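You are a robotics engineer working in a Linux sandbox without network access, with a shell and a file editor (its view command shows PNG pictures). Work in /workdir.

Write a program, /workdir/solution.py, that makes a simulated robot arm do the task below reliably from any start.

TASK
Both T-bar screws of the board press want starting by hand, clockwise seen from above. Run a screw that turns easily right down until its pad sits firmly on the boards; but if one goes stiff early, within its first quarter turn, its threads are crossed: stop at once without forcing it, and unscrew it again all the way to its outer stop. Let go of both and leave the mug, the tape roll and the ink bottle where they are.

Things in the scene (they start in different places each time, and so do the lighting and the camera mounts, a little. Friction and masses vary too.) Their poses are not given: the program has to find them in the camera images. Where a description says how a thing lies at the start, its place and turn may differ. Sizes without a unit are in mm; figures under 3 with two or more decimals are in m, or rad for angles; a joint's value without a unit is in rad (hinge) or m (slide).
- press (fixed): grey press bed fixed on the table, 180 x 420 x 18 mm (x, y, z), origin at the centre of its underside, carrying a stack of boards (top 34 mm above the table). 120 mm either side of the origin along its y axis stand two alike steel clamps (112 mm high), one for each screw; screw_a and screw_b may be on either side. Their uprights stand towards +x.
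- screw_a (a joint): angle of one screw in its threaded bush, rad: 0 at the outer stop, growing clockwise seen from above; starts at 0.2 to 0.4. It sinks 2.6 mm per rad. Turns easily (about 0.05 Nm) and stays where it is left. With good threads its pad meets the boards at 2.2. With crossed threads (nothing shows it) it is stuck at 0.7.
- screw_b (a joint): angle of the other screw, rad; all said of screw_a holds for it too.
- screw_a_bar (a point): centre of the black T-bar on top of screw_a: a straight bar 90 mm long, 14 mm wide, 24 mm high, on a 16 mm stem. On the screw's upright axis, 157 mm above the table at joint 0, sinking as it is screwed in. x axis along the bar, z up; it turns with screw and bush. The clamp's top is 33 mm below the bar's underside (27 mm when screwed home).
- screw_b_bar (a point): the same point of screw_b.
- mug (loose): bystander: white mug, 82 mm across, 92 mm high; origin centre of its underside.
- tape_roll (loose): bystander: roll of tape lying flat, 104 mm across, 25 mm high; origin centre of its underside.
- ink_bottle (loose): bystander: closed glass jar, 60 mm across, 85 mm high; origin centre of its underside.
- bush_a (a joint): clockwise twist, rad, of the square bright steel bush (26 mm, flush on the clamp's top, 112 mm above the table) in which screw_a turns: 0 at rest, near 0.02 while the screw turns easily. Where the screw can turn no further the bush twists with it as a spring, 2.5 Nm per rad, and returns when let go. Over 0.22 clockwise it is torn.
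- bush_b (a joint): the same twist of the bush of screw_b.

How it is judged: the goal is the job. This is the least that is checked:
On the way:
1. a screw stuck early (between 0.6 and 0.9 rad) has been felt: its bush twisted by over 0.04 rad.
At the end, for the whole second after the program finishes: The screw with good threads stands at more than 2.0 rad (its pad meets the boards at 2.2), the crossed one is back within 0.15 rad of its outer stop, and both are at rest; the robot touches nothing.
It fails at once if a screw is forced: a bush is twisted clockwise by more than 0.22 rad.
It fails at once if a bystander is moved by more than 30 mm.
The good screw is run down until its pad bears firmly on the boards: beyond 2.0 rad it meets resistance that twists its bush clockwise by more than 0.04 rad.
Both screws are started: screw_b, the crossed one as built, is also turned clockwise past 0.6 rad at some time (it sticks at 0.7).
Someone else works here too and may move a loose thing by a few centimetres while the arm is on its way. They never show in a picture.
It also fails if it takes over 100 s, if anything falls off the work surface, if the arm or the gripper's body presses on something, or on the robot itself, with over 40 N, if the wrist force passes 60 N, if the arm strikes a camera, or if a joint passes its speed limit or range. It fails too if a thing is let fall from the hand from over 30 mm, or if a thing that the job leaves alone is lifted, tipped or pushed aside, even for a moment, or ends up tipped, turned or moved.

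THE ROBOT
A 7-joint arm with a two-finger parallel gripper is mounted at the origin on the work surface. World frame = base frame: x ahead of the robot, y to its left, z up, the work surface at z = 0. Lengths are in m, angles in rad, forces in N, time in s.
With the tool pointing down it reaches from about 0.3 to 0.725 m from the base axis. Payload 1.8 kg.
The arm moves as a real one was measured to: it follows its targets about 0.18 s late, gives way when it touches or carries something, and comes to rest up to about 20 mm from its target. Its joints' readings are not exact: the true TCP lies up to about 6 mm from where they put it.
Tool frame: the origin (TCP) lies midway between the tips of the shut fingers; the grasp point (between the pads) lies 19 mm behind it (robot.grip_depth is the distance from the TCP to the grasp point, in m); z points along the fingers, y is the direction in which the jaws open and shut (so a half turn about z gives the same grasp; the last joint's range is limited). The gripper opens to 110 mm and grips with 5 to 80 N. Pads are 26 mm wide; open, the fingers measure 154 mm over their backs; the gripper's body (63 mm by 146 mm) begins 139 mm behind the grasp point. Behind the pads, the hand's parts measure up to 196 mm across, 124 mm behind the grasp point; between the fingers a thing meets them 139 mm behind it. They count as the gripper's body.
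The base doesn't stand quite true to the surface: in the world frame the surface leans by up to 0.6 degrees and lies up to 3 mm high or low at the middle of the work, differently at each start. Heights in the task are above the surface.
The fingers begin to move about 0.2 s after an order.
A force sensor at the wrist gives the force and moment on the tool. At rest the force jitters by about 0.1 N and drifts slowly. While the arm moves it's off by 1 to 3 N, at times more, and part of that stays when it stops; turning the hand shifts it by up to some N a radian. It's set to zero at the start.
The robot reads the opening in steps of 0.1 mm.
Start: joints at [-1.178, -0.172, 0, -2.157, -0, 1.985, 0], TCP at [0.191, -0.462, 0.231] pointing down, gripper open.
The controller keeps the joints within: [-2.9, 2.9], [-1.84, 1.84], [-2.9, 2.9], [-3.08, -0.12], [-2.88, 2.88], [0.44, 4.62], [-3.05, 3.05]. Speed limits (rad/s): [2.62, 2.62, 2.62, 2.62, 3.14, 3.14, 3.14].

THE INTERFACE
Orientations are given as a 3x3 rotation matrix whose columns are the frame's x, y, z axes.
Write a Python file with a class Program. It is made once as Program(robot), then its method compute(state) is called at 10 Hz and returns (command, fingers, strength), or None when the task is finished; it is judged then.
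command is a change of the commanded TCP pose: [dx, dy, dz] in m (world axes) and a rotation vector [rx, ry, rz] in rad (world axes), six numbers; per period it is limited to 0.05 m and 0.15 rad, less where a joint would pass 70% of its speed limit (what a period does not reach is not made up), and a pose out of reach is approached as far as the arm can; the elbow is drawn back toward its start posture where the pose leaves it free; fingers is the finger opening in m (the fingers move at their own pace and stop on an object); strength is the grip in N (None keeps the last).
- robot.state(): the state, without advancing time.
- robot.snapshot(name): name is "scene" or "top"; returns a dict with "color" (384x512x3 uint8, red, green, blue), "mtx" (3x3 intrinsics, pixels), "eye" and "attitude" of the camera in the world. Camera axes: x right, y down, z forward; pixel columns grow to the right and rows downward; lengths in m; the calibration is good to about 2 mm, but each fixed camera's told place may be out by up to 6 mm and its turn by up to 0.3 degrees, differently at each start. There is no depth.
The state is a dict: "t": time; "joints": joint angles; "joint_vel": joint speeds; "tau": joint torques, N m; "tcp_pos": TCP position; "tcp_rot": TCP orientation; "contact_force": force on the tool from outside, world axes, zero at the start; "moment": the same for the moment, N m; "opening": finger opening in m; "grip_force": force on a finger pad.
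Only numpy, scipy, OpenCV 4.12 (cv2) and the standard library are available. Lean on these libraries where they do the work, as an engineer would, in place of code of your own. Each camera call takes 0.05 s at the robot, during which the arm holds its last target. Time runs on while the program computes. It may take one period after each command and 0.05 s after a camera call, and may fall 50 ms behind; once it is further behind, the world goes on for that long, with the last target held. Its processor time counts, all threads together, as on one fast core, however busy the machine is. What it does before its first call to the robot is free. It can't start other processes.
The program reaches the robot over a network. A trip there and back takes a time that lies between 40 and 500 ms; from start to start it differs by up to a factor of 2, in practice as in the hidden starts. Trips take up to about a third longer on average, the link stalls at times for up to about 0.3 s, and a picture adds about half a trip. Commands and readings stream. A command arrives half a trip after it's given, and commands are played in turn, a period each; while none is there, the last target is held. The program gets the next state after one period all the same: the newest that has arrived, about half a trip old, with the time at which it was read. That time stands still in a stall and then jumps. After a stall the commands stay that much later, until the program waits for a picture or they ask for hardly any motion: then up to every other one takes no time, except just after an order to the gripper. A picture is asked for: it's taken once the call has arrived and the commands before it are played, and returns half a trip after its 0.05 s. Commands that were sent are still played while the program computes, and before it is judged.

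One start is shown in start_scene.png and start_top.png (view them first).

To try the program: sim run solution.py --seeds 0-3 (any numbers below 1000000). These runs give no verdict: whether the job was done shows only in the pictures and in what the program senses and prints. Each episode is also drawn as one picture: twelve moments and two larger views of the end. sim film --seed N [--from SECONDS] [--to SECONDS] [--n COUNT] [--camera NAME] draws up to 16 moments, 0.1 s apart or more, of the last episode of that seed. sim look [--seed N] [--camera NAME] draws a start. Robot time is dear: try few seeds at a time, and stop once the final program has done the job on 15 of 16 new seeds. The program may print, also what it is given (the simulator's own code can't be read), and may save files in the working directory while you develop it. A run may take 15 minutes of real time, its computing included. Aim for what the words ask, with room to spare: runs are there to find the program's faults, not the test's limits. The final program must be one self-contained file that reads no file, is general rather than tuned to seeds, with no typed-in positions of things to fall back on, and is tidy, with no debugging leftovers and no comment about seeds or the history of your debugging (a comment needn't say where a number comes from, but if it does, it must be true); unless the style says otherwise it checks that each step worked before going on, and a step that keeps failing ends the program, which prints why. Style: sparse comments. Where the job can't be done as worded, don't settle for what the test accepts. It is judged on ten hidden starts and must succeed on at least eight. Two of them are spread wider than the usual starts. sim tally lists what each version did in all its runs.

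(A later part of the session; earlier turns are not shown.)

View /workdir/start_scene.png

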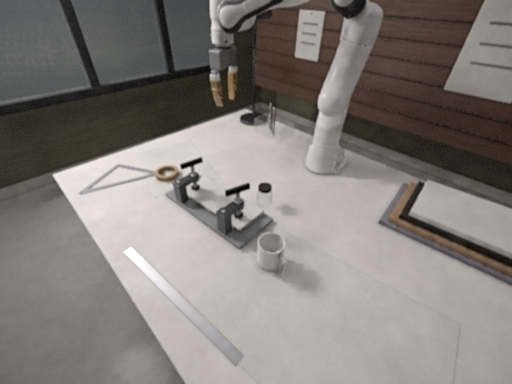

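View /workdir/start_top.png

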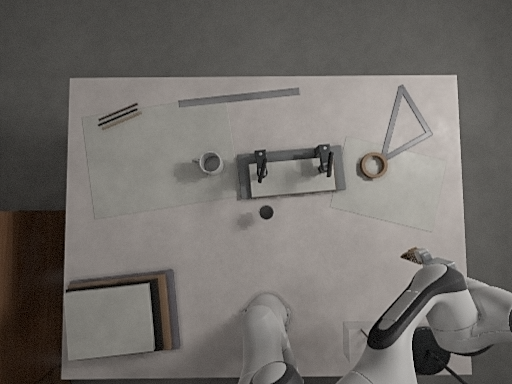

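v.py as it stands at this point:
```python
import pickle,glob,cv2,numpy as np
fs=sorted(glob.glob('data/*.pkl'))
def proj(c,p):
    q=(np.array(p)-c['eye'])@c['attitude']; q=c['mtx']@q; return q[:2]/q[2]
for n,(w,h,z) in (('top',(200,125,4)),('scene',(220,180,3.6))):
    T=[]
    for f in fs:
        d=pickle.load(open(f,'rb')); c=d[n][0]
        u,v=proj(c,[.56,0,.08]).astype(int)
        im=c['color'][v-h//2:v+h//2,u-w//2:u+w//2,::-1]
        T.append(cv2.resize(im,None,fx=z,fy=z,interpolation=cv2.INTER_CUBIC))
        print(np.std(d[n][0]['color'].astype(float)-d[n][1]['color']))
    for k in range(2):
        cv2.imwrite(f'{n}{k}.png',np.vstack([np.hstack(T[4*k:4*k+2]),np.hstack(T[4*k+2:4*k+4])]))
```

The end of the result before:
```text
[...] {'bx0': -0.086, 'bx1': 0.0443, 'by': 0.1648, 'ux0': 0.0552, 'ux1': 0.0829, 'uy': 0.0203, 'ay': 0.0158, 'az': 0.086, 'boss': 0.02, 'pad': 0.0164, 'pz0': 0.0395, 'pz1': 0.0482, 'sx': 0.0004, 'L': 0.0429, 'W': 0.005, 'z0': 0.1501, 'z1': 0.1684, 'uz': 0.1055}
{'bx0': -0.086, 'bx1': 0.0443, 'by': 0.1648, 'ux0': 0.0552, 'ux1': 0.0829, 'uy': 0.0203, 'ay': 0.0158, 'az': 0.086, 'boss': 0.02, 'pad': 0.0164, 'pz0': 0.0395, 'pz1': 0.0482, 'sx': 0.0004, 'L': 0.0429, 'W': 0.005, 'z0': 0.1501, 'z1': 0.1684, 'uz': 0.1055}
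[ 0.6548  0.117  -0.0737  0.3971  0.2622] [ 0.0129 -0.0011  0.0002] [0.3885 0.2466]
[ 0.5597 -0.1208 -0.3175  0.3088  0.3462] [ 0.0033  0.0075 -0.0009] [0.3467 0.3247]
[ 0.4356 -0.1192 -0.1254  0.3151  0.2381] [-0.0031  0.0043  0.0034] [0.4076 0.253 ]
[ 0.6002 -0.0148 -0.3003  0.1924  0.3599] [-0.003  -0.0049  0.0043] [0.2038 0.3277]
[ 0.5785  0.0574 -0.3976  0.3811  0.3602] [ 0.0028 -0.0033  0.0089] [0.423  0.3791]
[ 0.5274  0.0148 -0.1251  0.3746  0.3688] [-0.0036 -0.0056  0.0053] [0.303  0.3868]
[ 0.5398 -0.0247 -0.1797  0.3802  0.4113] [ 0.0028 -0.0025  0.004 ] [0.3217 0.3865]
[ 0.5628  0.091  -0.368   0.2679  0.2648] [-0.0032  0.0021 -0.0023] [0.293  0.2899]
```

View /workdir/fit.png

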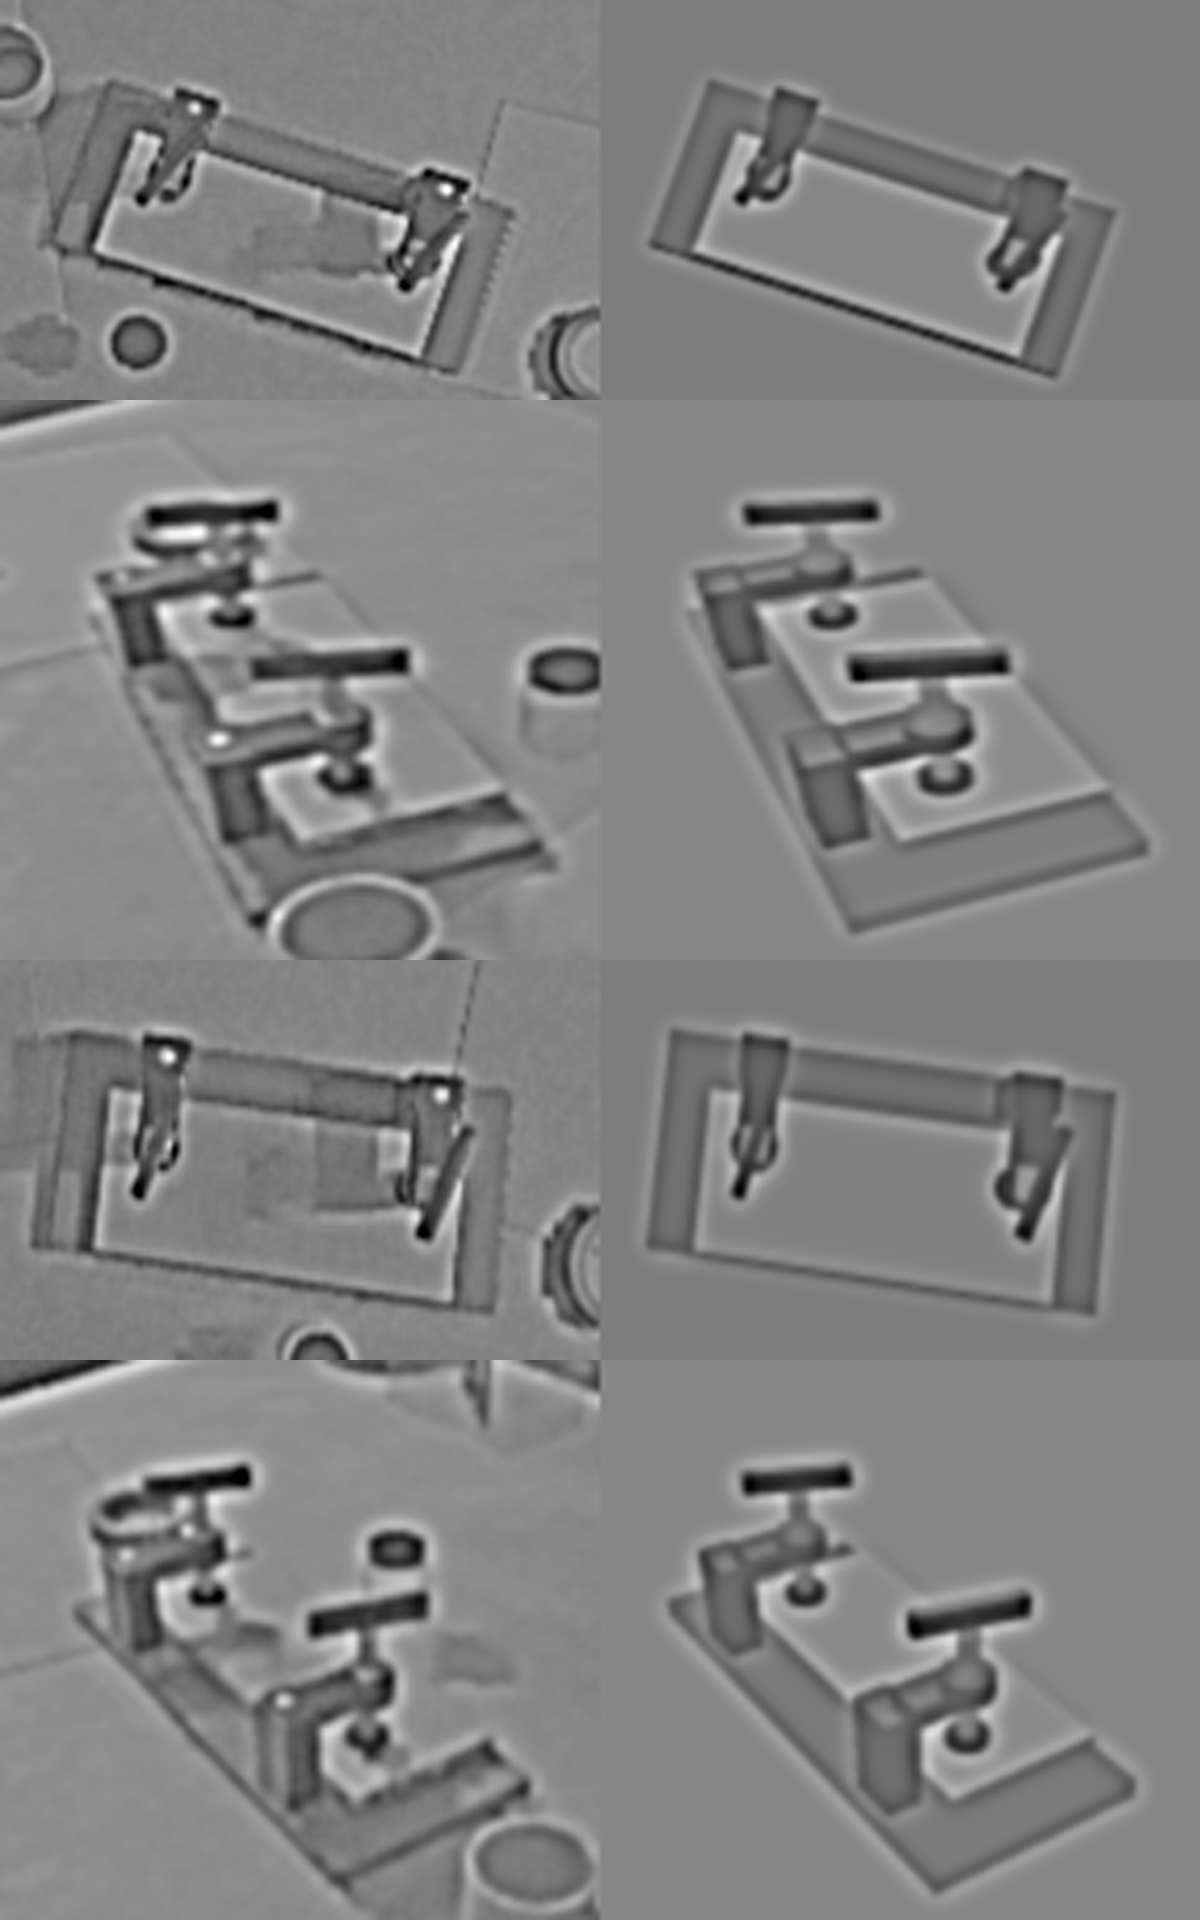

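```bash
cd /workdir; cat > head.py <<'E'
"""Starts both T-bar screws of the board press, telling good threads from crossed ones by feel."""
from collections import deque

import cv2
import numpy as np
from scipy.optimize import least_squares
from scipy.spatial.transform import Rotation

CLAMP_Y = (-0.12, 0.12)
BAR_Z = 0.157
BAR_WIDTH = 0.014
SINK = 0.0026
START_ANGLE = 0.3
SEAT_ANGLE = 2.2


class StepFailed(Exception):
    pass


# ---------------------------------------------------------------- vision

def rot2(a):
    return np.array([[np.cos(a), -np.sin(a)], [np.sin(a), np.cos(a)]])


def rect(x0, x1, half_y):
    return np.array([[x0, -half_y], [x1, -half_y], [x1, half_y], [x0, half_y]])


def disc(radius):
    a = np.arange(12) * np.pi / 6
    return radius * np.c_[np.cos(a), np.sin(a)]


BED = rect(-0.09, 0.09, 0.21)
BOARDS = rect(-0.086, 0.0445, 0.165)
SURROUND = rect(-0.11, 0.11, 0.23)
SHADES = 11


def press_parts(angles):
    """Upright prisms in drawing order, sized as they appear: outline, z0, z1, side and top shade."""
    parts = [(BED, 0, 0.018, 1, 2), (BOARDS, 0.018, 0.034, 3, 4)]
    for y, angle in zip(CLAMP_Y, angles):
        at, sunk = [0, y], SINK * angle
        parts += [
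            (disc(0.0165) + at, 0.0395 - sunk, 0.048 - sunk, 7, 7),
            (disc(0.008) + at, 0.048 - sunk, 0.086, 8, 8),
            (rect(0.055, 0.083, 0.02) + at, 0.018, 0.106, 5, 6),
            (rect(0, 0.055, 0.016) + at, 0.086, 0.106, 5, 6),
            (disc(0.02) + at, 0.086, 0.106, 5, 6),
            (rect(-0.013, 0.013, 0.013) + at, 0.112, 0.112, 8, 8),
            (disc(0.008) + at, 0.112, 0.150 - sunk, 8, 8),
            (rect(-0.043, 0.043, 0.005) @ rot2(angle) + at, 0.150 - sunk, 0.1685 - sunk, 9, 10),
        ]
    return parts


def project(shot, points):
    q = (points - shot["eye"]) @ shot["attitude"] @ shot["mtx"].T
    return q[..., :2] / q[..., 2:]


def prism_pixels(shot, pose, outline, z0, z1):
    xy = outline @ rot2(pose[2]).T + pose[:2]
    return project(shot, np.c_[np.r_[xy, xy], np.repeat([z0, z1], len(xy))])


def grey(shot):
    return cv2.cvtColor(shot["color"], cv2.COLOR_RGB2GRAY).astype(np.float32)


def band_pass(image, sigma):
    image = cv2.GaussianBlur(image, (0, 0), sigma)
    return image - 0.9 * cv2.GaussianBlur(image, (0, 0), 2.0)


def press_candidates(shot, count=4):
    """Distinct rough poses (x, y, yaw), best first, by template matching in a plan view."""
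    cell, half = 0.005, 50
    xs, ys = np.arange(0.0, 1.05, cell), np.arange(-0.7, 0.7, cell)
    uv = project(shot, np.stack(np.meshgrid(xs, ys, [0.03]), -1)[:, :, 0]).astype(np.float32)
    plan = cv2.remap(np.log(grey(shot) + 20), uv[..., 0], uv[..., 1], cv2.INTER_LINEAR,
                     borderMode=cv2.BORDER_REPLICATE)
    patches = [(BED, 0.45), (BOARDS, 1)] + [(rect(-0.02, 0.095, 0.02) + [0, y], 0) for y in CLAMP_Y]
    matches = []
    for yaw in np.radians(np.arange(-180, 180, 4)):
        template = np.ones((2 * half + 1,) * 2, np.float32)
        mask = np.zeros_like(template)
        for image, outline, value in [(mask, SURROUND, 1)] + [(template, *p) for p in patches]:
            corners = np.round((outline @ rot2(yaw).T / cell + half) * 16).astype(np.int32)
            cv2.fillConvexPoly(image, corners, value, shift=4)
        scores = cv2.matchTemplate(plan, template, cv2.TM_CCOEFF_NORMED, mask=mask)
        _, score, _, (i, j) = cv2.minMaxLoc(np.nan_to_num(scores, posinf=0, neginf=0))
        matches.append((score, xs[i + half], ys[j + half], yaw))
    poses = []
    for _, *pose in sorted(matches, reverse=True):
        if all(np.hypot(*(p[:2] - pose[:2])) > 0.04 or np.cos(p[2] - pose[2]) < 0.95 for p in poses):
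            poses.append(np.array(pose))
    return poses[:count]


class PressFit:
    """Fits a drawing of the press, x = (x, y, yaw, angle, angle), to one picture."""
    OVERSAMPLE = 4

    def __init__(self, shot, x):
        self.shot, self.x = shot, np.array(x, float)
        uv = prism_pixels(shot, x, SURROUND, 0, 0.19)
        size = np.array(shot["color"].shape[1::-1])
        self.lo = np.clip(uv.min(0).astype(int), 0, size - 16)
        hi = np.clip(uv.max(0).astype(int), self.lo + 16, size)
        self.image = band_pass(grey(shot), 0.6)[self.lo[1]:hi[1], self.lo[0]:hi[0]]
        for coarseness in (3, 1):
            self.refine(coarseness * np.array([0.001, 0.001, 0.006, 0.03, 0.03]))

    def draw(self, x):
        labels = np.zeros(np.array(self.image.shape) * self.OVERSAMPLE, np.uint8)
        for outline, z0, z1, side, top in press_parts(x[3:]):
            uv = prism_pixels(self.shot, x, outline, z0, z1) - self.lo
            uv = np.round(((uv + 0.5) * self.OVERSAMPLE - 0.5) * 16).astype(np.int32)
            cv2.fillConvexPoly(labels, cv2.convexHull(uv), side, shift=4)
            cv2.fillConvexPoly(labels, uv[len(outline):], top, shift=4)
        return labels

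    def develop(self, drawing):
        return band_pass(cv2.resize(drawing, self.image.shape[::-1], interpolation=cv2.INTER_AREA), 0.8)

    def refine(self, steps):
        labels = self.draw(self.x)
        covered = np.uint8(labels[::self.OVERSAMPLE, ::self.OVERSAMPLE] > 0)
        near = cv2.dilate(covered, np.ones((9, 9))) > 0
        seen = self.image[near]
        basis = np.stack([self.develop(np.float32(labels == k))[near] for k in range(SHADES)], 1)
        shades = np.linalg.solve(basis.T @ basis + 0.01 * np.eye(SHADES), basis.T @ seen + 0.1 * seen.mean())
        shades = np.float32(shades)

        def residual(x):
            return np.float64(self.develop(shades[self.draw(x)])[near] - seen) / shades[0]

        def jacobian(x):
            return np.stack([(residual(x + d) - residual(x - d)) / (2 * d.sum()) for d in np.diag(steps)], 1)

        result = least_squares(residual, self.x, jacobian, x_scale=5 * steps, loss="soft_l1",
                               f_scale=0.04, max_nfev=8, ftol=1e-4)
        self.x = result.x
        self.quality = 1 - np.var(result.fun) / np.var(seen / shades[0])


def locate_press(top, scene):
    """(x, y, yaw, angle, angle) on which both cameras agree, or None."""
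    for pose in press_candidates(top):
        above = PressFit(top, np.r_[pose, START_ANGLE, START_ANGLE])
        aside = PressFit(scene, above.x)
        gap = above.x - aside.x
        if min(above.quality, aside.quality) > 0.35 and np.hypot(*gap[:2]) < 0.03 and abs(gap[2]) < 0.05:
            return (above.x + aside.x) / 2
    return None


E
cat > tv.py <<'E'
from head import *
import glob,pickle,time
np.set_printoptions(precision=4,suppress=True)
for f in sorted(glob.glob('data/*.pkl')):
    d=pickle.load(open(f,'rb')); t=time.time()
    print(locate_press(d['top'][0],d['scene'][0]),time.time()-t)
    for p in press_candidates(d['top'][0]):
        a=PressFit(d['top'][0],np.r_[p,.3,.3]); b=PressFit(d['scene'][0],a.x); print('    ',a.x,b.x-a.x,round(a.quality,2),round(b.quality,2))
E
OMP_NUM_THREADS=1 python3 tv.py
cat > exp_tail.py <<'E'
import pickle,time
def down(yaw): return Rotation.from_euler('z',yaw).as_matrix()@np.diag([1,-1,-1.])
def wrap(a): return (a+np.pi)%(2*np.pi)-np.pi
class Program:
    def __init__(s,robot):
        s.robot=robot; s.g=None; s.log=[]; s.tag=''; s.fing=.06; s.grip=25
    def compute(s,st):
        s.st=st
        if s.g is None:
            s.p=st['tcp_pos'].copy(); s.R=st['tcp_rot'].copy(); s.y=np.arctan2(s.R[1,0],s.R[0,0]); s.sp=s.p.copy(); s.g=s.run()
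        try: next(s.g)
        except StopIteration:
            pickle.dump(s.log,open('log_exp.pkl','wb')); return None
        R=down(s.y); c=np.r_[s.p-s.sp,Rotation.from_matrix(R@s.R.T).as_rotvec()]; s.R=R; s.sp=s.p.copy()
        s.log.append(dict(st,tag=s.tag,cp=s.p.copy(),cy=s.y))
        return c,s.fing,s.grip
    def move(s,p,y,T):
        p0,y0=s.p.copy(),s.y; n=int(T*10)
        for i in range(1,n+1):
            u=(1-np.cos(np.pi*i/n))/2; s.p=p0+(p-p0)*u; s.y=y0+(y-y0)*u; yield
    def wait(s,T):
        for i in range(int(T*10)): yield
    def yaw(s):
        R=s.st['tcp_rot']; return s.y+wrap(np.arctan2(R[1,0],R[0,0])-s.y)
    def run(s):
        x=locate_press(s.robot.snapshot('top'),s.robot.snapshot('scene')); print(x)
        for k in (0,1):
            c=x[:2]+rot2(x[2])@[0,CLAMP_Y[k]]; az=np.arctan2(c[1],c[0])
            y0=x[2]+np.pi*np.round((az-(x[2]-1.1))/np.pi); y=y0-x[3+k]; print(c,y0)
            s.tag='go'; yield from s.move(np.r_[c,.23],y-(1.9 if k==0 else 0),3); yield from s.wait(1.5)
            if k==0:
                s.tag='dry'; yield from s.move(s.p,y,4); yield from s.wait(1)
            g=np.r_[c,.139]
            s.tag='down'; yield from s.move(s.p+g+[0,0,.05]-s.st['tcp_pos'],y,1); yield from s.wait(1.5)
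            yield from s.move(s.p+g-s.st['tcp_pos'],y,1); yield from s.wait(1.5)
            yield from s.move(s.p+g-s.st['tcp_pos'],y,.3); yield from s.wait(1.5)
            print(g-s.st['tcp_pos'])
            m0=s.st['moment'].copy(); f0=s.st['contact_force'].copy()
            s.tag='close'; s.fing=0; yield from s.wait(2.5)
            s.tag='poke'
            if k==0:
              for d in np.eye(3)*.003:
                yield from s.move(s.p+d,y,.3); yield from s.wait(1.2)
                yield from s.move(s.p-d,y,.3); yield from s.wait(1.2)
            s.tag='turn'
            for i in range(250):
                if s.st['moment'][2]-m0[2]>.25 or np.linalg.norm(s.st['contact_force']-f0)>35 or y0-s.y>2.35: break
                a=y0-s.y
                d=.008 if .62<a<.9 or a>2.1 else .016
                s.y-=d; s.p=s.p-[0,0,SINK*d]; yield
            s.tag='hold'; yield from s.wait(1.5)
            if y0-s.y<1.57:
                s.tag='back'
                for i in range(150):
                    if s.st['moment'][2]-m0[2]<-.2 or y0-s.y<-.15: break
                    s.y+=.012; s.p=s.p+[0,0,SINK*.012]; yield
            s.tag='open'; s.fing=.06; yield from s.wait(1.5)
            yield from s.move(s.p+[0,0,.09],s.y,1.2)
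E
cat head.py exp_tail.py > exp.py; sim run exp.py --seeds 0; ls pics
```

```text
[ 0.6614  0.1166 -0.0736  0.3904  0.2531] 0.7719762325286865
     [ 0.6548  0.1172 -0.0738  0.3966  0.2573] [ 0.0131 -0.0012  0.0003 -0.0125 -0.0083] 0.79 0.66
     [0.7395 0.1108 3.0618 0.4159 0.0697] [-0.0024  0.0001 -0.0298 -0.7057 -0.3595] 0.16 0.1
     [ 0.7833  0.1026  2.9977 -0.0032  0.198 ] [-0.0034  0.0015 -0.0373 -0.0954  0.0494] 0.06 0.04
     [ 0.3823 -0.1996 -2.4891  0.88    0.1225] [ 0.0027 -0.0054  0.0589 -0.4313  0.9453] 0.03 0.02
[ 0.5614 -0.1174 -0.317   0.3238  0.3554] 0.7549300193786621
     [ 0.5598 -0.1209 -0.316   0.3067  0.3718] [ 0.0032  0.0071 -0.002   0.0342 -0.0326] 0.74 0.66
     [ 0.6882 -0.1654  2.8218  0.3059  0.6071] [ 0.0026  0.0098  0.0051 -0.0776 -2.1058] 0.15 0.17
     [ 0.5125 -0.3657  2.5661  0.485   0.1851] [ 0.0102  0.0115  0.0411 -0.0185 -0.6805] 0.08 0.09
     [ 0.6379 -0.3583 -2.7608  0.4166  0.6369] [-0.0127  0.0047 -0.0589  0.5243 -0.3077] 0.06 0.07
[ 0.4342 -0.1174 -0.1236  0.3682  0.2537] 0.7894866466522217
     [ 0.4356 -0.1196 -0.1252  0.3183  0.2454] [-0.0029  0.0044  0.003   0.0999  0.0165] 0.68 0.68
     [ 0.2659 -0.2843  0.3816  1.9173  0.3985] [ 0.003  -0.0067 -0.1188 -0.743   1.0887] 0.1 0.09
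     [ 0.5026 -0.1282  3.0144  0.1725  0.1423] [-0.0027  0.0006  0.0131 -0.2013  0.4231] 0.17 0.14
     [0.3314 0.0143 1.4526 0.179  0.0739] [-0.0052  0.0025  0.0139  0.2228 -0.1204] 0.09 0.12
[ 0.5987 -0.0173 -0.2985  0.1948  0.3482] 0.7617471218109131
     [ 0.5998 -0.015  -0.3013  0.1973  0.3676] [-0.0022 -0.0047  0.0055 -0.0051 -0.0387] 0.71 0.71
     [ 0.6814 -0.0406  2.8389  0.2427  0.3106] [-0.0047 -0.0029  0.0191 -0.4161  0.2482] 0.12 0.04
     [ 0.7251 -0.049   2.8917  0.0473  0.6076] [-0.0014 -0.0061 -0.0158  0.2538  0.6541] 0.06 0.11
     [ 0.7598 -0.1452  1.7096  0.14    0.4032] [-0.0001 -0.0046 -0.043   0.0853 -0.1809] 0.07 0.02
[ 0.5801  0.0557 -0.3939  0.4062  0.3674] 0.7480776309967041
     [ 0.5788  0.0573 -0.3979  0.3845  0.3609] [ 0.0025 -0.003   0.0081  0.0434  0.013 ] 0.77 0.57
     [0.6431 0.0294 2.74   0.4366 0.2176] [ 0.0006 -0.0008  0.0199  0.1147  1.5551] 0.2 0.14
     [0.7037 0.0085 2.7462 0.405  0.4978] [ 0.0007 -0.003   0.0151  0.0795 -0.1924] 0.15 0.13
     [ 0.3183 -0.4132  0.7541  0.8048  0.0898] [-0.0287 -0.0229  0.0873  0.0548 -0.0056] 0.05 0.24
[ 0.5257  0.0122 -0.1218  0.3358  0.3816] 0.8503148555755615
     [ 0.527   0.0151 -0.1248  0.3728  0.376 ] [-0.0027 -0.0057  0.006  -0.074   0.0112] 0.72 0.72
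     [0.5955 0.0062 3.0229 0.5692 0.4824] [-0.0031 -0.0047  0.0081 -0.2141 -1.3207] 0.2 0.1
     [ 0.6491  0.0077 -3.1461  0.3744  0.4785] [ 0.0098  0.0054  0.004   0.0815 -0.0018] 0.04 0.07
     [ 0.6142 -0.0073  2.7991  0.1431  0.6551] [ 0.0021 -0.0055  0.0161  0.1255  0.0509] 0.08 0.07
[ 0.5413 -0.0259 -0.1778  0.3384  0.3939] 0.8433806896209717
     [ 0.5397 -0.0245 -0.18    0.3562  0.3992] [ 0.0032 -0.0027  0.0044 -0.0358 -0.0105] 0.64 0.64
     [ 0.6066 -0.0375  2.9551  0.3182  0.589 ] [ 0.0001 -0.0017  0.0207 -0.0004  0.097 ] 0.18 0.14
     [ 0.5357 -0.2613  2.591   0.0044  0.259 ] [-0.0067  0.0025  0.0066 -0.5031  0.0959] 0.04 0.07
     [ 0.3099 -0.2946  1.1893  0.3756  0.2967] [ 0.0081  0.0037  0.0128 -0.5333 -0.3268] 0.06 0.04
[ 0.5616  0.0921 -0.369   0.2786  0.2826] 0.9085798263549805
     [ 0.5632  0.091  -0.3675  0.266   0.2763] [-0.0032  0.0022 -0.0031  0.0251  0.0127] 0.73 0.75
     [0.6286 0.0658 2.7803 0.3699 0.1698] [-0.0083  0.0036 -0.0029 -0.0404  0.1071] 0.19 0.17
     [ 0.5539 -0.1543  2.898   0.7526  0.5573] [ 0.0007  0.0038  0.0159 -0.076   0.0222] 0.1 0.07
     [0.6807 0.0398 2.6994 0.0484 0.1985] [ 0.0059  0.0024  0.0549 -0.1353 -0.2663] 0.06 0.08
seed 0: ran (82.21 s, 0.88 s of it while the program computed)
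  peaks (forces smoothed over 0.04 s; joint_speed as a share of its limit): {'wrist_N': 6.26, 'joint_speed': 0.37}
  printed:
    [ 0.59876178 -0.01725096 -0.29851812  0.20165997  0.34617048]
    [ 0.56346928 -0.13194377] -0.29851812278167544
    [-7.97035252e-05  1.52294569e-04  6.13789699e-04]
    [0.63405429 0.09744184] -0.29851812278167544
    [-6.12428620e-05 -2.01228990e-06  5.44043259e-04]
seed 0 drawn, picture: /workdir/pics/film_9_0.png
1 run
film_9_0.png
look_1.png
```

```bash
cd /workdir; cat > pl.py <<'E'
import pickle,sys,numpy as np
try:
    import matplotlib; matplotlib.use('Agg'); import matplotlib.pyplot as plt
except Exception as e: print(e); plt=None
import cv2
L=pickle.load(open(sys.argv[1],'rb'))
A=lambda k:np.array([l[k] for l in L])
t=np.arange(len(L))*.1; R=A('tcp_rot'); yaw=np.unwrap(np.arctan2(R[:,1,0],R[:,0,0]))
rows=[('yaw,cmd',np.c_[yaw,A('cy')]),('yawerr',(yaw-A('cy'))[:,None].clip(-.15,.15)),('poserr mm',((A('tcp_pos')-A('cp'))*1e3).clip(-20,20)),('F',A('contact_force')),('Mxy',A('moment')[:,:2]),('Mz',A('moment')[:,2:]),('open',np.c_[A('opening')*1e3,A('grip_force')]),('tilt',R[:,:2,2])]
W,H=1800,200; im=np.full((H*len(rows),W+70,3),255,np.uint8)
X=70+t/t[-1]*(W-1)
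for i,(n,v) in enumerate(rows):
    lo,hi=v.min(),v.max()+1e-9; Y=lambda a:i*H+H-10-(a-lo)/(hi-lo)*(H-25)
    for g in np.linspace(lo,hi,5): cv2.line(im,(70,int(Y(g))),(W+70,int(Y(g))),(225,)*3); cv2.putText(im,'%.3f'%g,(0,int(Y(g))+4),0,.42,(0,0,0))
    if lo<0<hi: cv2.line(im,(70,int(Y(0))),(W+70,int(Y(0))),(120,)*3)
    for j in range(v.shape[1]): cv2.polylines(im,[np.c_[X,Y(v[:,j])].astype(np.int32)],False,[(0,0,255),(0,150,0),(255,0,0)][j])
    cv2.putText(im,n,(80,i*H+28),0,.6,(0,0,0))
tg=A('tag'); c=0
for i in range(1,len(L)):
    if tg[i]!=tg[i-1]: c+=1; cv2.line(im,(int(X[i]),0),(int(X[i]),im.shape[0]),(190,190,190)); cv2.putText(im,'%s %.0f'%(tg[i],t[i]),(int(X[i]),10+12*(c%3)),0,.4,(0,0,0))
cv2.imwrite('plot.png',im)
E
python3 pl.py log_exp.pkl
```

View /workdir/plot.png

View /workdir/pics/film_9_0.png

```text
No module named 'matplotlib'
```

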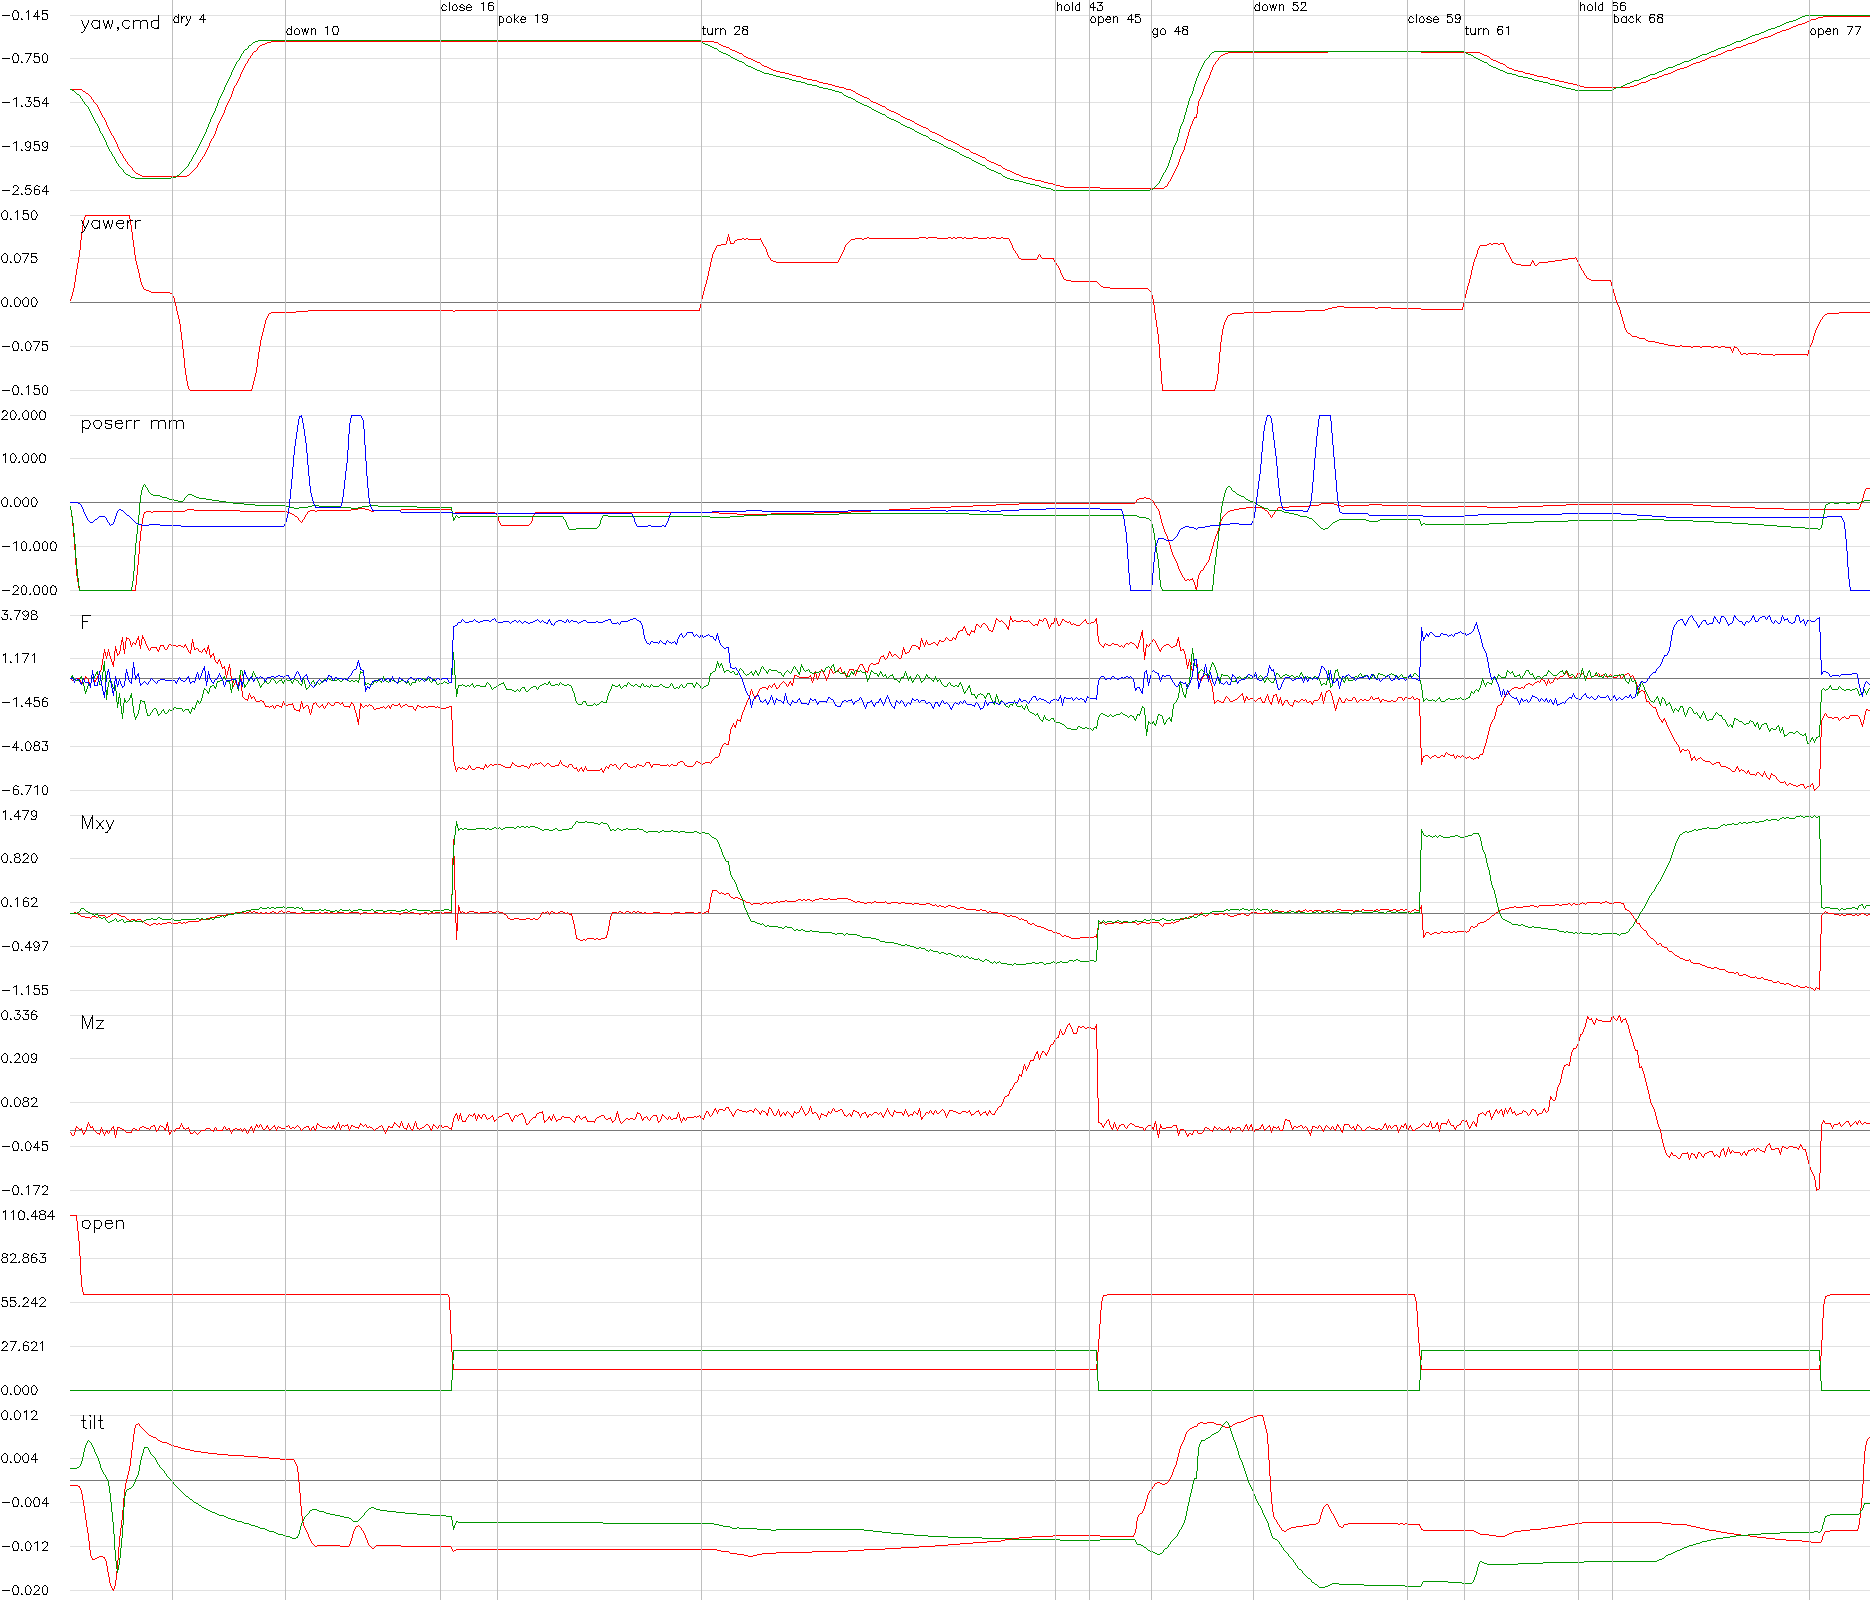

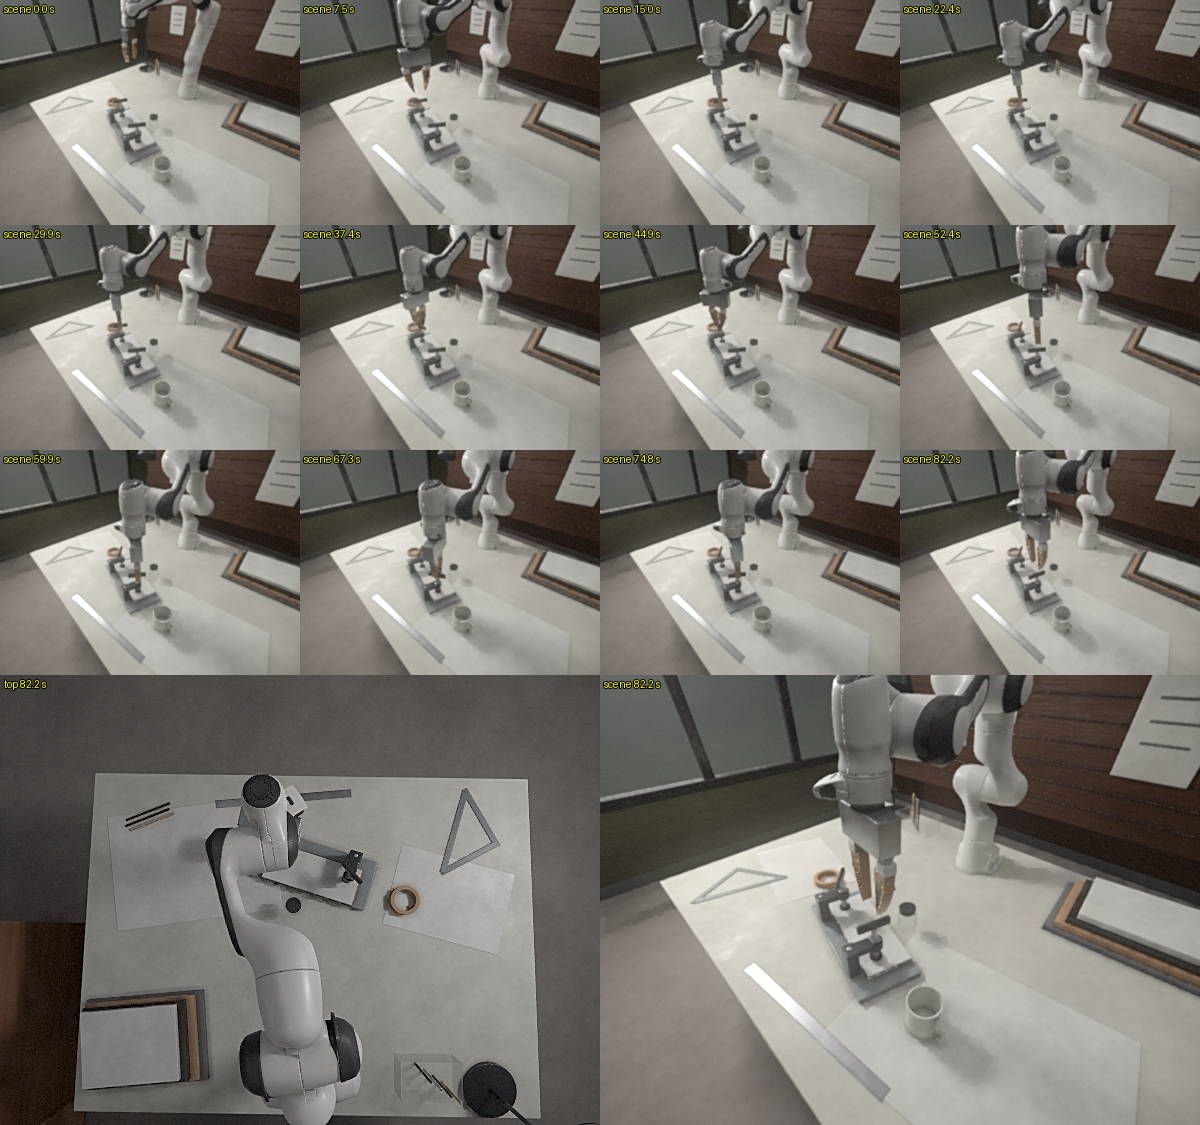

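```bash
cd /workdir; python3 - <<'E'
import pickle,numpy as np
L=pickle.load(open('log_exp.pkl','rb'))
for i,l in enumerate(L):
    R=l['tcp_rot']; a=-.2985-np.arctan2(R[1,0],R[0,0])
    if (385<i<455 or 630<i<720 or 745<i<778) and i%2==0 or 158<i<172: print(i,l['tag'],'%.2f cmd %.3f a %.3f Mz %.3f op %.4f gf %.1f q7 %.2f'%(l['t'],-.2985-l['cy'],a,l['moment'][2],l['opening'],l['grip_force'],l['joints'][6]))
E
```

```text
159 down 17.17 cmd 0.202 a 0.215 Mz 0.000 op 0.0600 gf 0.0 q7 0.30
160 down 17.27 cmd 0.202 a 0.215 Mz 0.017 op 0.0600 gf 0.0 q7 0.30
161 down 17.37 cmd 0.202 a 0.215 Mz 0.013 op 0.0600 gf 0.0 q7 0.30
162 down 17.47 cmd 0.202 a 0.215 Mz 0.007 op 0.0600 gf 0.0 q7 0.30
163 close 17.56 cmd 0.202 a 0.215 Mz 0.017 op 0.0600 gf 0.0 q7 0.30
164 close 17.67 cmd 0.202 a 0.215 Mz 0.008 op 0.0600 gf 0.0 q7 0.30
165 close 17.76 cmd 0.202 a 0.215 Mz 0.012 op 0.0600 gf 0.0 q7 0.30
166 close 17.87 cmd 0.202 a 0.215 Mz 0.013 op 0.0600 gf 0.0 q7 0.30
167 close 17.96 cmd 0.202 a 0.215 Mz 0.007 op 0.0584 gf 0.0 q7 0.30
168 close 18.06 cmd 0.202 a 0.215 Mz 0.004 op 0.0277 gf 0.0 q7 0.30
169 close 18.16 cmd 0.202 a 0.217 Mz 0.032 op 0.0129 gf 25.0 q7 0.30
170 close 18.27 cmd 0.202 a 0.216 Mz 0.050 op 0.0129 gf 25.0 q7 0.29
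171 close 18.37 cmd 0.202 a 0.216 Mz 0.029 op 0.0129 gf 25.0 q7 0.29
386 turn 39.87 cmd 1.674 a 1.564 Mz 0.039 op 0.0129 gf 25.0 q7 1.64
388 turn 40.07 cmd 1.706 a 1.596 Mz 0.060 op 0.0129 gf 25.0 q7 1.68
390 turn 40.27 cmd 1.738 a 1.628 Mz 0.055 op 0.0129 gf 25.0 q7 1.71
392 turn 40.46 cmd 1.770 a 1.659 Mz 0.051 op 0.0129 gf 25.0 q7 1.74
394 turn 40.66 cmd 1.802 a 1.691 Mz 0.056 op 0.0129 gf 25.0 q7 1.77
396 turn 40.87 cmd 1.834 a 1.724 Mz 0.058 op 0.0129 gf 25.0 q7 1.80
398 turn 41.06 cmd 1.866 a 1.755 Mz 0.048 op 0.0129 gf 25.0 q7 1.83
400 turn 41.27 cmd 1.898 a 1.788 Mz 0.060 op 0.0129 gf 25.0 q7 1.87
402 turn 41.47 cmd 1.930 a 1.820 Mz 0.052 op 0.0129 gf 25.0 q7 1.90
404 turn 41.66 cmd 1.962 a 1.851 Mz 0.043 op 0.0129 gf 25.0 q7 1.93
406 turn 41.86 cmd 1.994 a 1.883 Mz 0.047 op 0.0129 gf 25.0 q7 1.96
408 turn 42.07 cmd 2.026 a 1.916 Mz 0.060 op 0.0129 gf 25.0 q7 2.00
410 turn 42.26 cmd 2.058 a 1.947 Mz 0.072 op 0.0129 gf 25.0 q7 2.03
412 turn 42.47 cmd 2.090 a 1.980 Mz 0.098 op 0.0129 gf 25.0 q7 2.06
414 turn 42.66 cmd 2.114 a 2.009 Mz 0.118 op 0.0129 gf 25.0 q7 2.09
416 turn 42.86 cmd 2.130 a 2.040 Mz 0.137 op 0.0129 gf 25.0 q7 2.12
418 turn 43.07 cmd 2.146 a 2.070 Mz 0.163 op 0.0129 gf 25.0 q7 2.15
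420 turn 43.27 cmd 2.162 a 2.088 Mz 0.193 op 0.0129 gf 25.0 q7 2.17
422 turn 43.47 cmd 2.178 a 2.104 Mz 0.185 op 0.0129 gf 25.0 q7 2.18
424 turn 43.66 cmd 2.194 a 2.119 Mz 0.203 op 0.0129 gf 25.0 q7 2.20
426 turn 43.86 cmd 2.210 a 2.135 Mz 0.231 op 0.0129 gf 25.1 q7 2.21
428 turn 44.06 cmd 2.226 a 2.150 Mz 0.231 op 0.0129 gf 25.1 q7 2.23
430 turn 44.26 cmd 2.242 a 2.166 Mz 0.219 op 0.0129 gf 25.1 q7 2.25
432 turn 44.47 cmd 2.258 a 2.182 Mz 0.249 op 0.0130 gf 25.1 q7 2.26
434 hold 44.66 cmd 2.266 a 2.197 Mz 0.269 op 0.0130 gf 25.1 q7 2.28
436 hold 44.86 cmd 2.266 a 2.212 Mz 0.294 op 0.0130 gf 25.1 q7 2.29
438 hold 45.07 cmd 2.266 a 2.226 Mz 0.281 op 0.0130 gf 25.1 q7 2.31
440 hold 45.26 cmd 2.266 a 2.229 Mz 0.310 op 0.0130 gf 25.1 q7 2.31
442 hold 45.47 cmd 2.266 a 2.229 Mz 0.282 op 0.0130 gf 25.2 q7 2.31
444 hold 45.67 cmd 2.266 a 2.229 Mz 0.301 op 0.0130 gf 25.2 q7 2.31
446 hold 45.87 cmd 2.266 a 2.229 Mz 0.303 op 0.0130 gf 25.2 q7 2.31
448 hold 46.06 cmd 2.266 a 2.229 Mz 0.298 op 0.0130 gf 25.2 q7 2.31
450 open 46.27 cmd 2.266 a 2.229 Mz 0.298 op 0.0130 gf 25.2 q7 2.31
452 open 46.47 cmd 2.266 a 2.229 Mz 0.307 op 0.0130 gf 25.2 q7 2.31
454 open 46.67 cmd 2.266 a 2.238 Mz 0.021 op 0.0556 gf 0.0 q7 2.32
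632 turn 64.46 cmd 0.642 a 0.549 Mz 0.064 op 0.0130 gf 25.0 q7 1.01
634 turn 64.66 cmd 0.658 a 0.581 Mz 0.067 op 0.0130 gf 25.0 q7 1.04
636 turn 64.86 cmd 0.674 a 0.608 Mz 0.054 op 0.0130 gf 25.0 q7 1.07
638 turn 65.06 cmd 0.690 a 0.626 Mz 0.051 op 0.0130 gf 25.0 q7 1.09
640 turn 65.27 cmd 0.706 a 0.643 Mz 0.058 op 0.0130 gf 25.0 q7 1.10
642 turn 65.47 cmd 0.722 a 0.659 Mz 0.045 op 0.0130 gf 25.0 q7 1.12
644 turn 65.57 cmd 0.738 a 0.667 Mz 0.062 op 0.0130 gf 25.0 q7 1.13
646 turn 65.87 cmd 0.754 a 0.690 Mz 0.043 op 0.0130 gf 25.0 q7 1.15
648 turn 66.06 cmd 0.770 a 0.701 Mz 0.050 op 0.0130 gf 25.0 q7 1.16
650 turn 66.27 cmd 0.786 a 0.717 Mz 0.053 op 0.0130 gf 25.0 q7 1.18
652 turn 66.46 cmd 0.802 a 0.731 Mz 0.099 op 0.0130 gf 25.0 q7 1.19
654 turn 66.66 cmd 0.818 a 0.746 Mz 0.090 op 0.0130 gf 25.0 q7 1.21
656 turn 66.87 cmd 0.834 a 0.762 Mz 0.144 op 0.0130 gf 25.0 q7 1.22
658 turn 67.07 cmd 0.850 a 0.777 Mz 0.188 op 0.0130 gf 25.0 q7 1.24
660 turn 67.27 cmd 0.866 a 0.791 Mz 0.189 op 0.0130 gf 25.0 q7 1.25
662 turn 67.47 cmd 0.882 a 0.806 Mz 0.238 op 0.0130 gf 25.0 q7 1.27
664 hold 67.67 cmd 0.890 a 0.821 Mz 0.254 op 0.0130 gf 25.1 q7 1.28
666 hold 67.86 cmd 0.890 a 0.835 Mz 0.281 op 0.0130 gf 25.1 q7 1.30
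668 hold 68.07 cmd 0.890 a 0.849 Mz 0.331 op 0.0131 gf 25.1 q7 1.31
670 hold 68.27 cmd 0.890 a 0.852 Mz 0.325 op 0.0131 gf 25.1 q7 1.31
672 hold 68.47 cmd 0.890 a 0.852 Mz 0.326 op 0.0131 gf 25.1 q7 1.31
674 hold 68.66 cmd 0.890 a 0.853 Mz 0.321 op 0.0131 gf 25.1 q7 1.32
676 hold 68.86 cmd 0.890 a 0.853 Mz 0.316 op 0.0131 gf 25.1 q7 1.32
678 hold 69.07 cmd 0.890 a 0.853 Mz 0.317 op 0.0131 gf 25.1 q7 1.32
680 back 69.27 cmd 0.866 a 0.853 Mz 0.325 op 0.0131 gf 25.1 q7 1.32
682 back 69.46 cmd 0.842 a 0.853 Mz 0.336 op 0.0131 gf 25.1 q7 1.32
684 back 69.66 cmd 0.818 a 0.853 Mz 0.324 op 0.0131 gf 25.1 q7 1.32
686 back 69.86 cmd 0.794 a 0.847 Mz 0.301 op 0.0131 gf 25.1 q7 1.31
688 back 70.06 cmd 0.770 a 0.828 Mz 0.263 op 0.0130 gf 25.1 q7 1.29
690 back 70.27 cmd 0.746 a 0.805 Mz 0.234 op 0.0130 gf 25.1 q7 1.27
692 back 70.47 cmd 0.722 a 0.784 Mz 0.188 op 0.0130 gf 25.0 q7 1.25
694 back 70.66 cmd 0.698 a 0.763 Mz 0.137 op 0.0130 gf 25.0 q7 1.23
696 back 70.86 cmd 0.674 a 0.741 Mz 0.086 op 0.0130 gf 25.0 q7 1.20
698 back 71.06 cmd 0.650 a 0.718 Mz 0.050 op 0.0130 gf 25.0 q7 1.18
700 back 71.26 cmd 0.626 a 0.696 Mz 0.000 op 0.0130 gf 24.9 q7 1.16
702 back 71.47 cmd 0.602 a 0.673 Mz -0.051 op 0.0130 gf 25.0 q7 1.14
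704 back 71.66 cmd 0.578 a 0.652 Mz -0.078 op 0.0130 gf 25.0 q7 1.11
706 back 71.87 cmd 0.554 a 0.628 Mz -0.072 op 0.0130 gf 25.0 q7 1.09
708 back 72.06 cmd 0.530 a 0.605 Mz -0.082 op 0.0130 gf 25.0 q7 1.07
710 back 72.26 cmd 0.506 a 0.582 Mz -0.067 op 0.0130 gf 25.0 q7 1.04
712 back 72.47 cmd 0.482 a 0.557 Mz -0.063 op 0.0130 gf 25.0 q7 1.02
714 back 72.65 cmd 0.458 a 0.535 Mz -0.065 op 0.0130 gf 25.0 q7 1.00
716 back 72.87 cmd 0.434 a 0.509 Mz -0.081 op 0.0130 gf 25.0 q7 0.97
718 back 73.05 cmd 0.410 a 0.487 Mz -0.067 op 0.0130 gf 25.0 q7 0.95
746 back 75.86 cmd 0.074 a 0.163 Mz -0.063 op 0.0130 gf 25.0 q7 0.62
748 back 76.06 cmd 0.050 a 0.140 Mz -0.038 op 0.0130 gf 25.0 q7 0.60
750 back 76.25 cmd 0.026 a 0.117 Mz -0.055 op 0.0130 gf 25.0 q7 0.58
752 back 76.47 cmd 0.002 a 0.091 Mz -0.052 op 0.0130 gf 25.0 q7 0.55
754 back 76.67 cmd -0.022 a 0.067 Mz -0.045 op 0.0130 gf 25.0 q7 0.53
756 back 76.87 cmd -0.046 a 0.043 Mz -0.051 op 0.0130 gf 25.0 q7 0.50
758 back 77.07 cmd -0.070 a 0.019 Mz -0.047 op 0.0130 gf 25.0 q7 0.48
760 back 77.26 cmd -0.094 a -0.004 Mz -0.049 op 0.0130 gf 25.0 q7 0.45
762 back 77.47 cmd -0.118 a -0.029 Mz -0.040 op 0.0130 gf 25.0 q7 0.43
764 back 77.67 cmd -0.142 a -0.053 Mz -0.054 op 0.0130 gf 25.0 q7 0.41
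766 open 77.87 cmd -0.154 a -0.076 Mz -0.102 op 0.0130 gf 25.0 q7 0.38
768 open 78.07 cmd -0.154 a -0.098 Mz -0.132 op 0.0130 gf 25.0 q7 0.36
770 open 78.27 cmd -0.154 a -0.118 Mz -0.169 op 0.0130 gf 25.1 q7 0.34
772 open 78.46 cmd -0.154 a -0.130 Mz 0.030 op 0.0526 gf 0.0 q7 0.33
774 open 78.66 cmd -0.154 a -0.135 Mz 0.021 op 0.0599 gf 0.0 q7 0.33
776 open 78.87 cmd -0.154 a -0.136 Mz 0.008 op 0.0600 gf 0.0 q7 0.33
```

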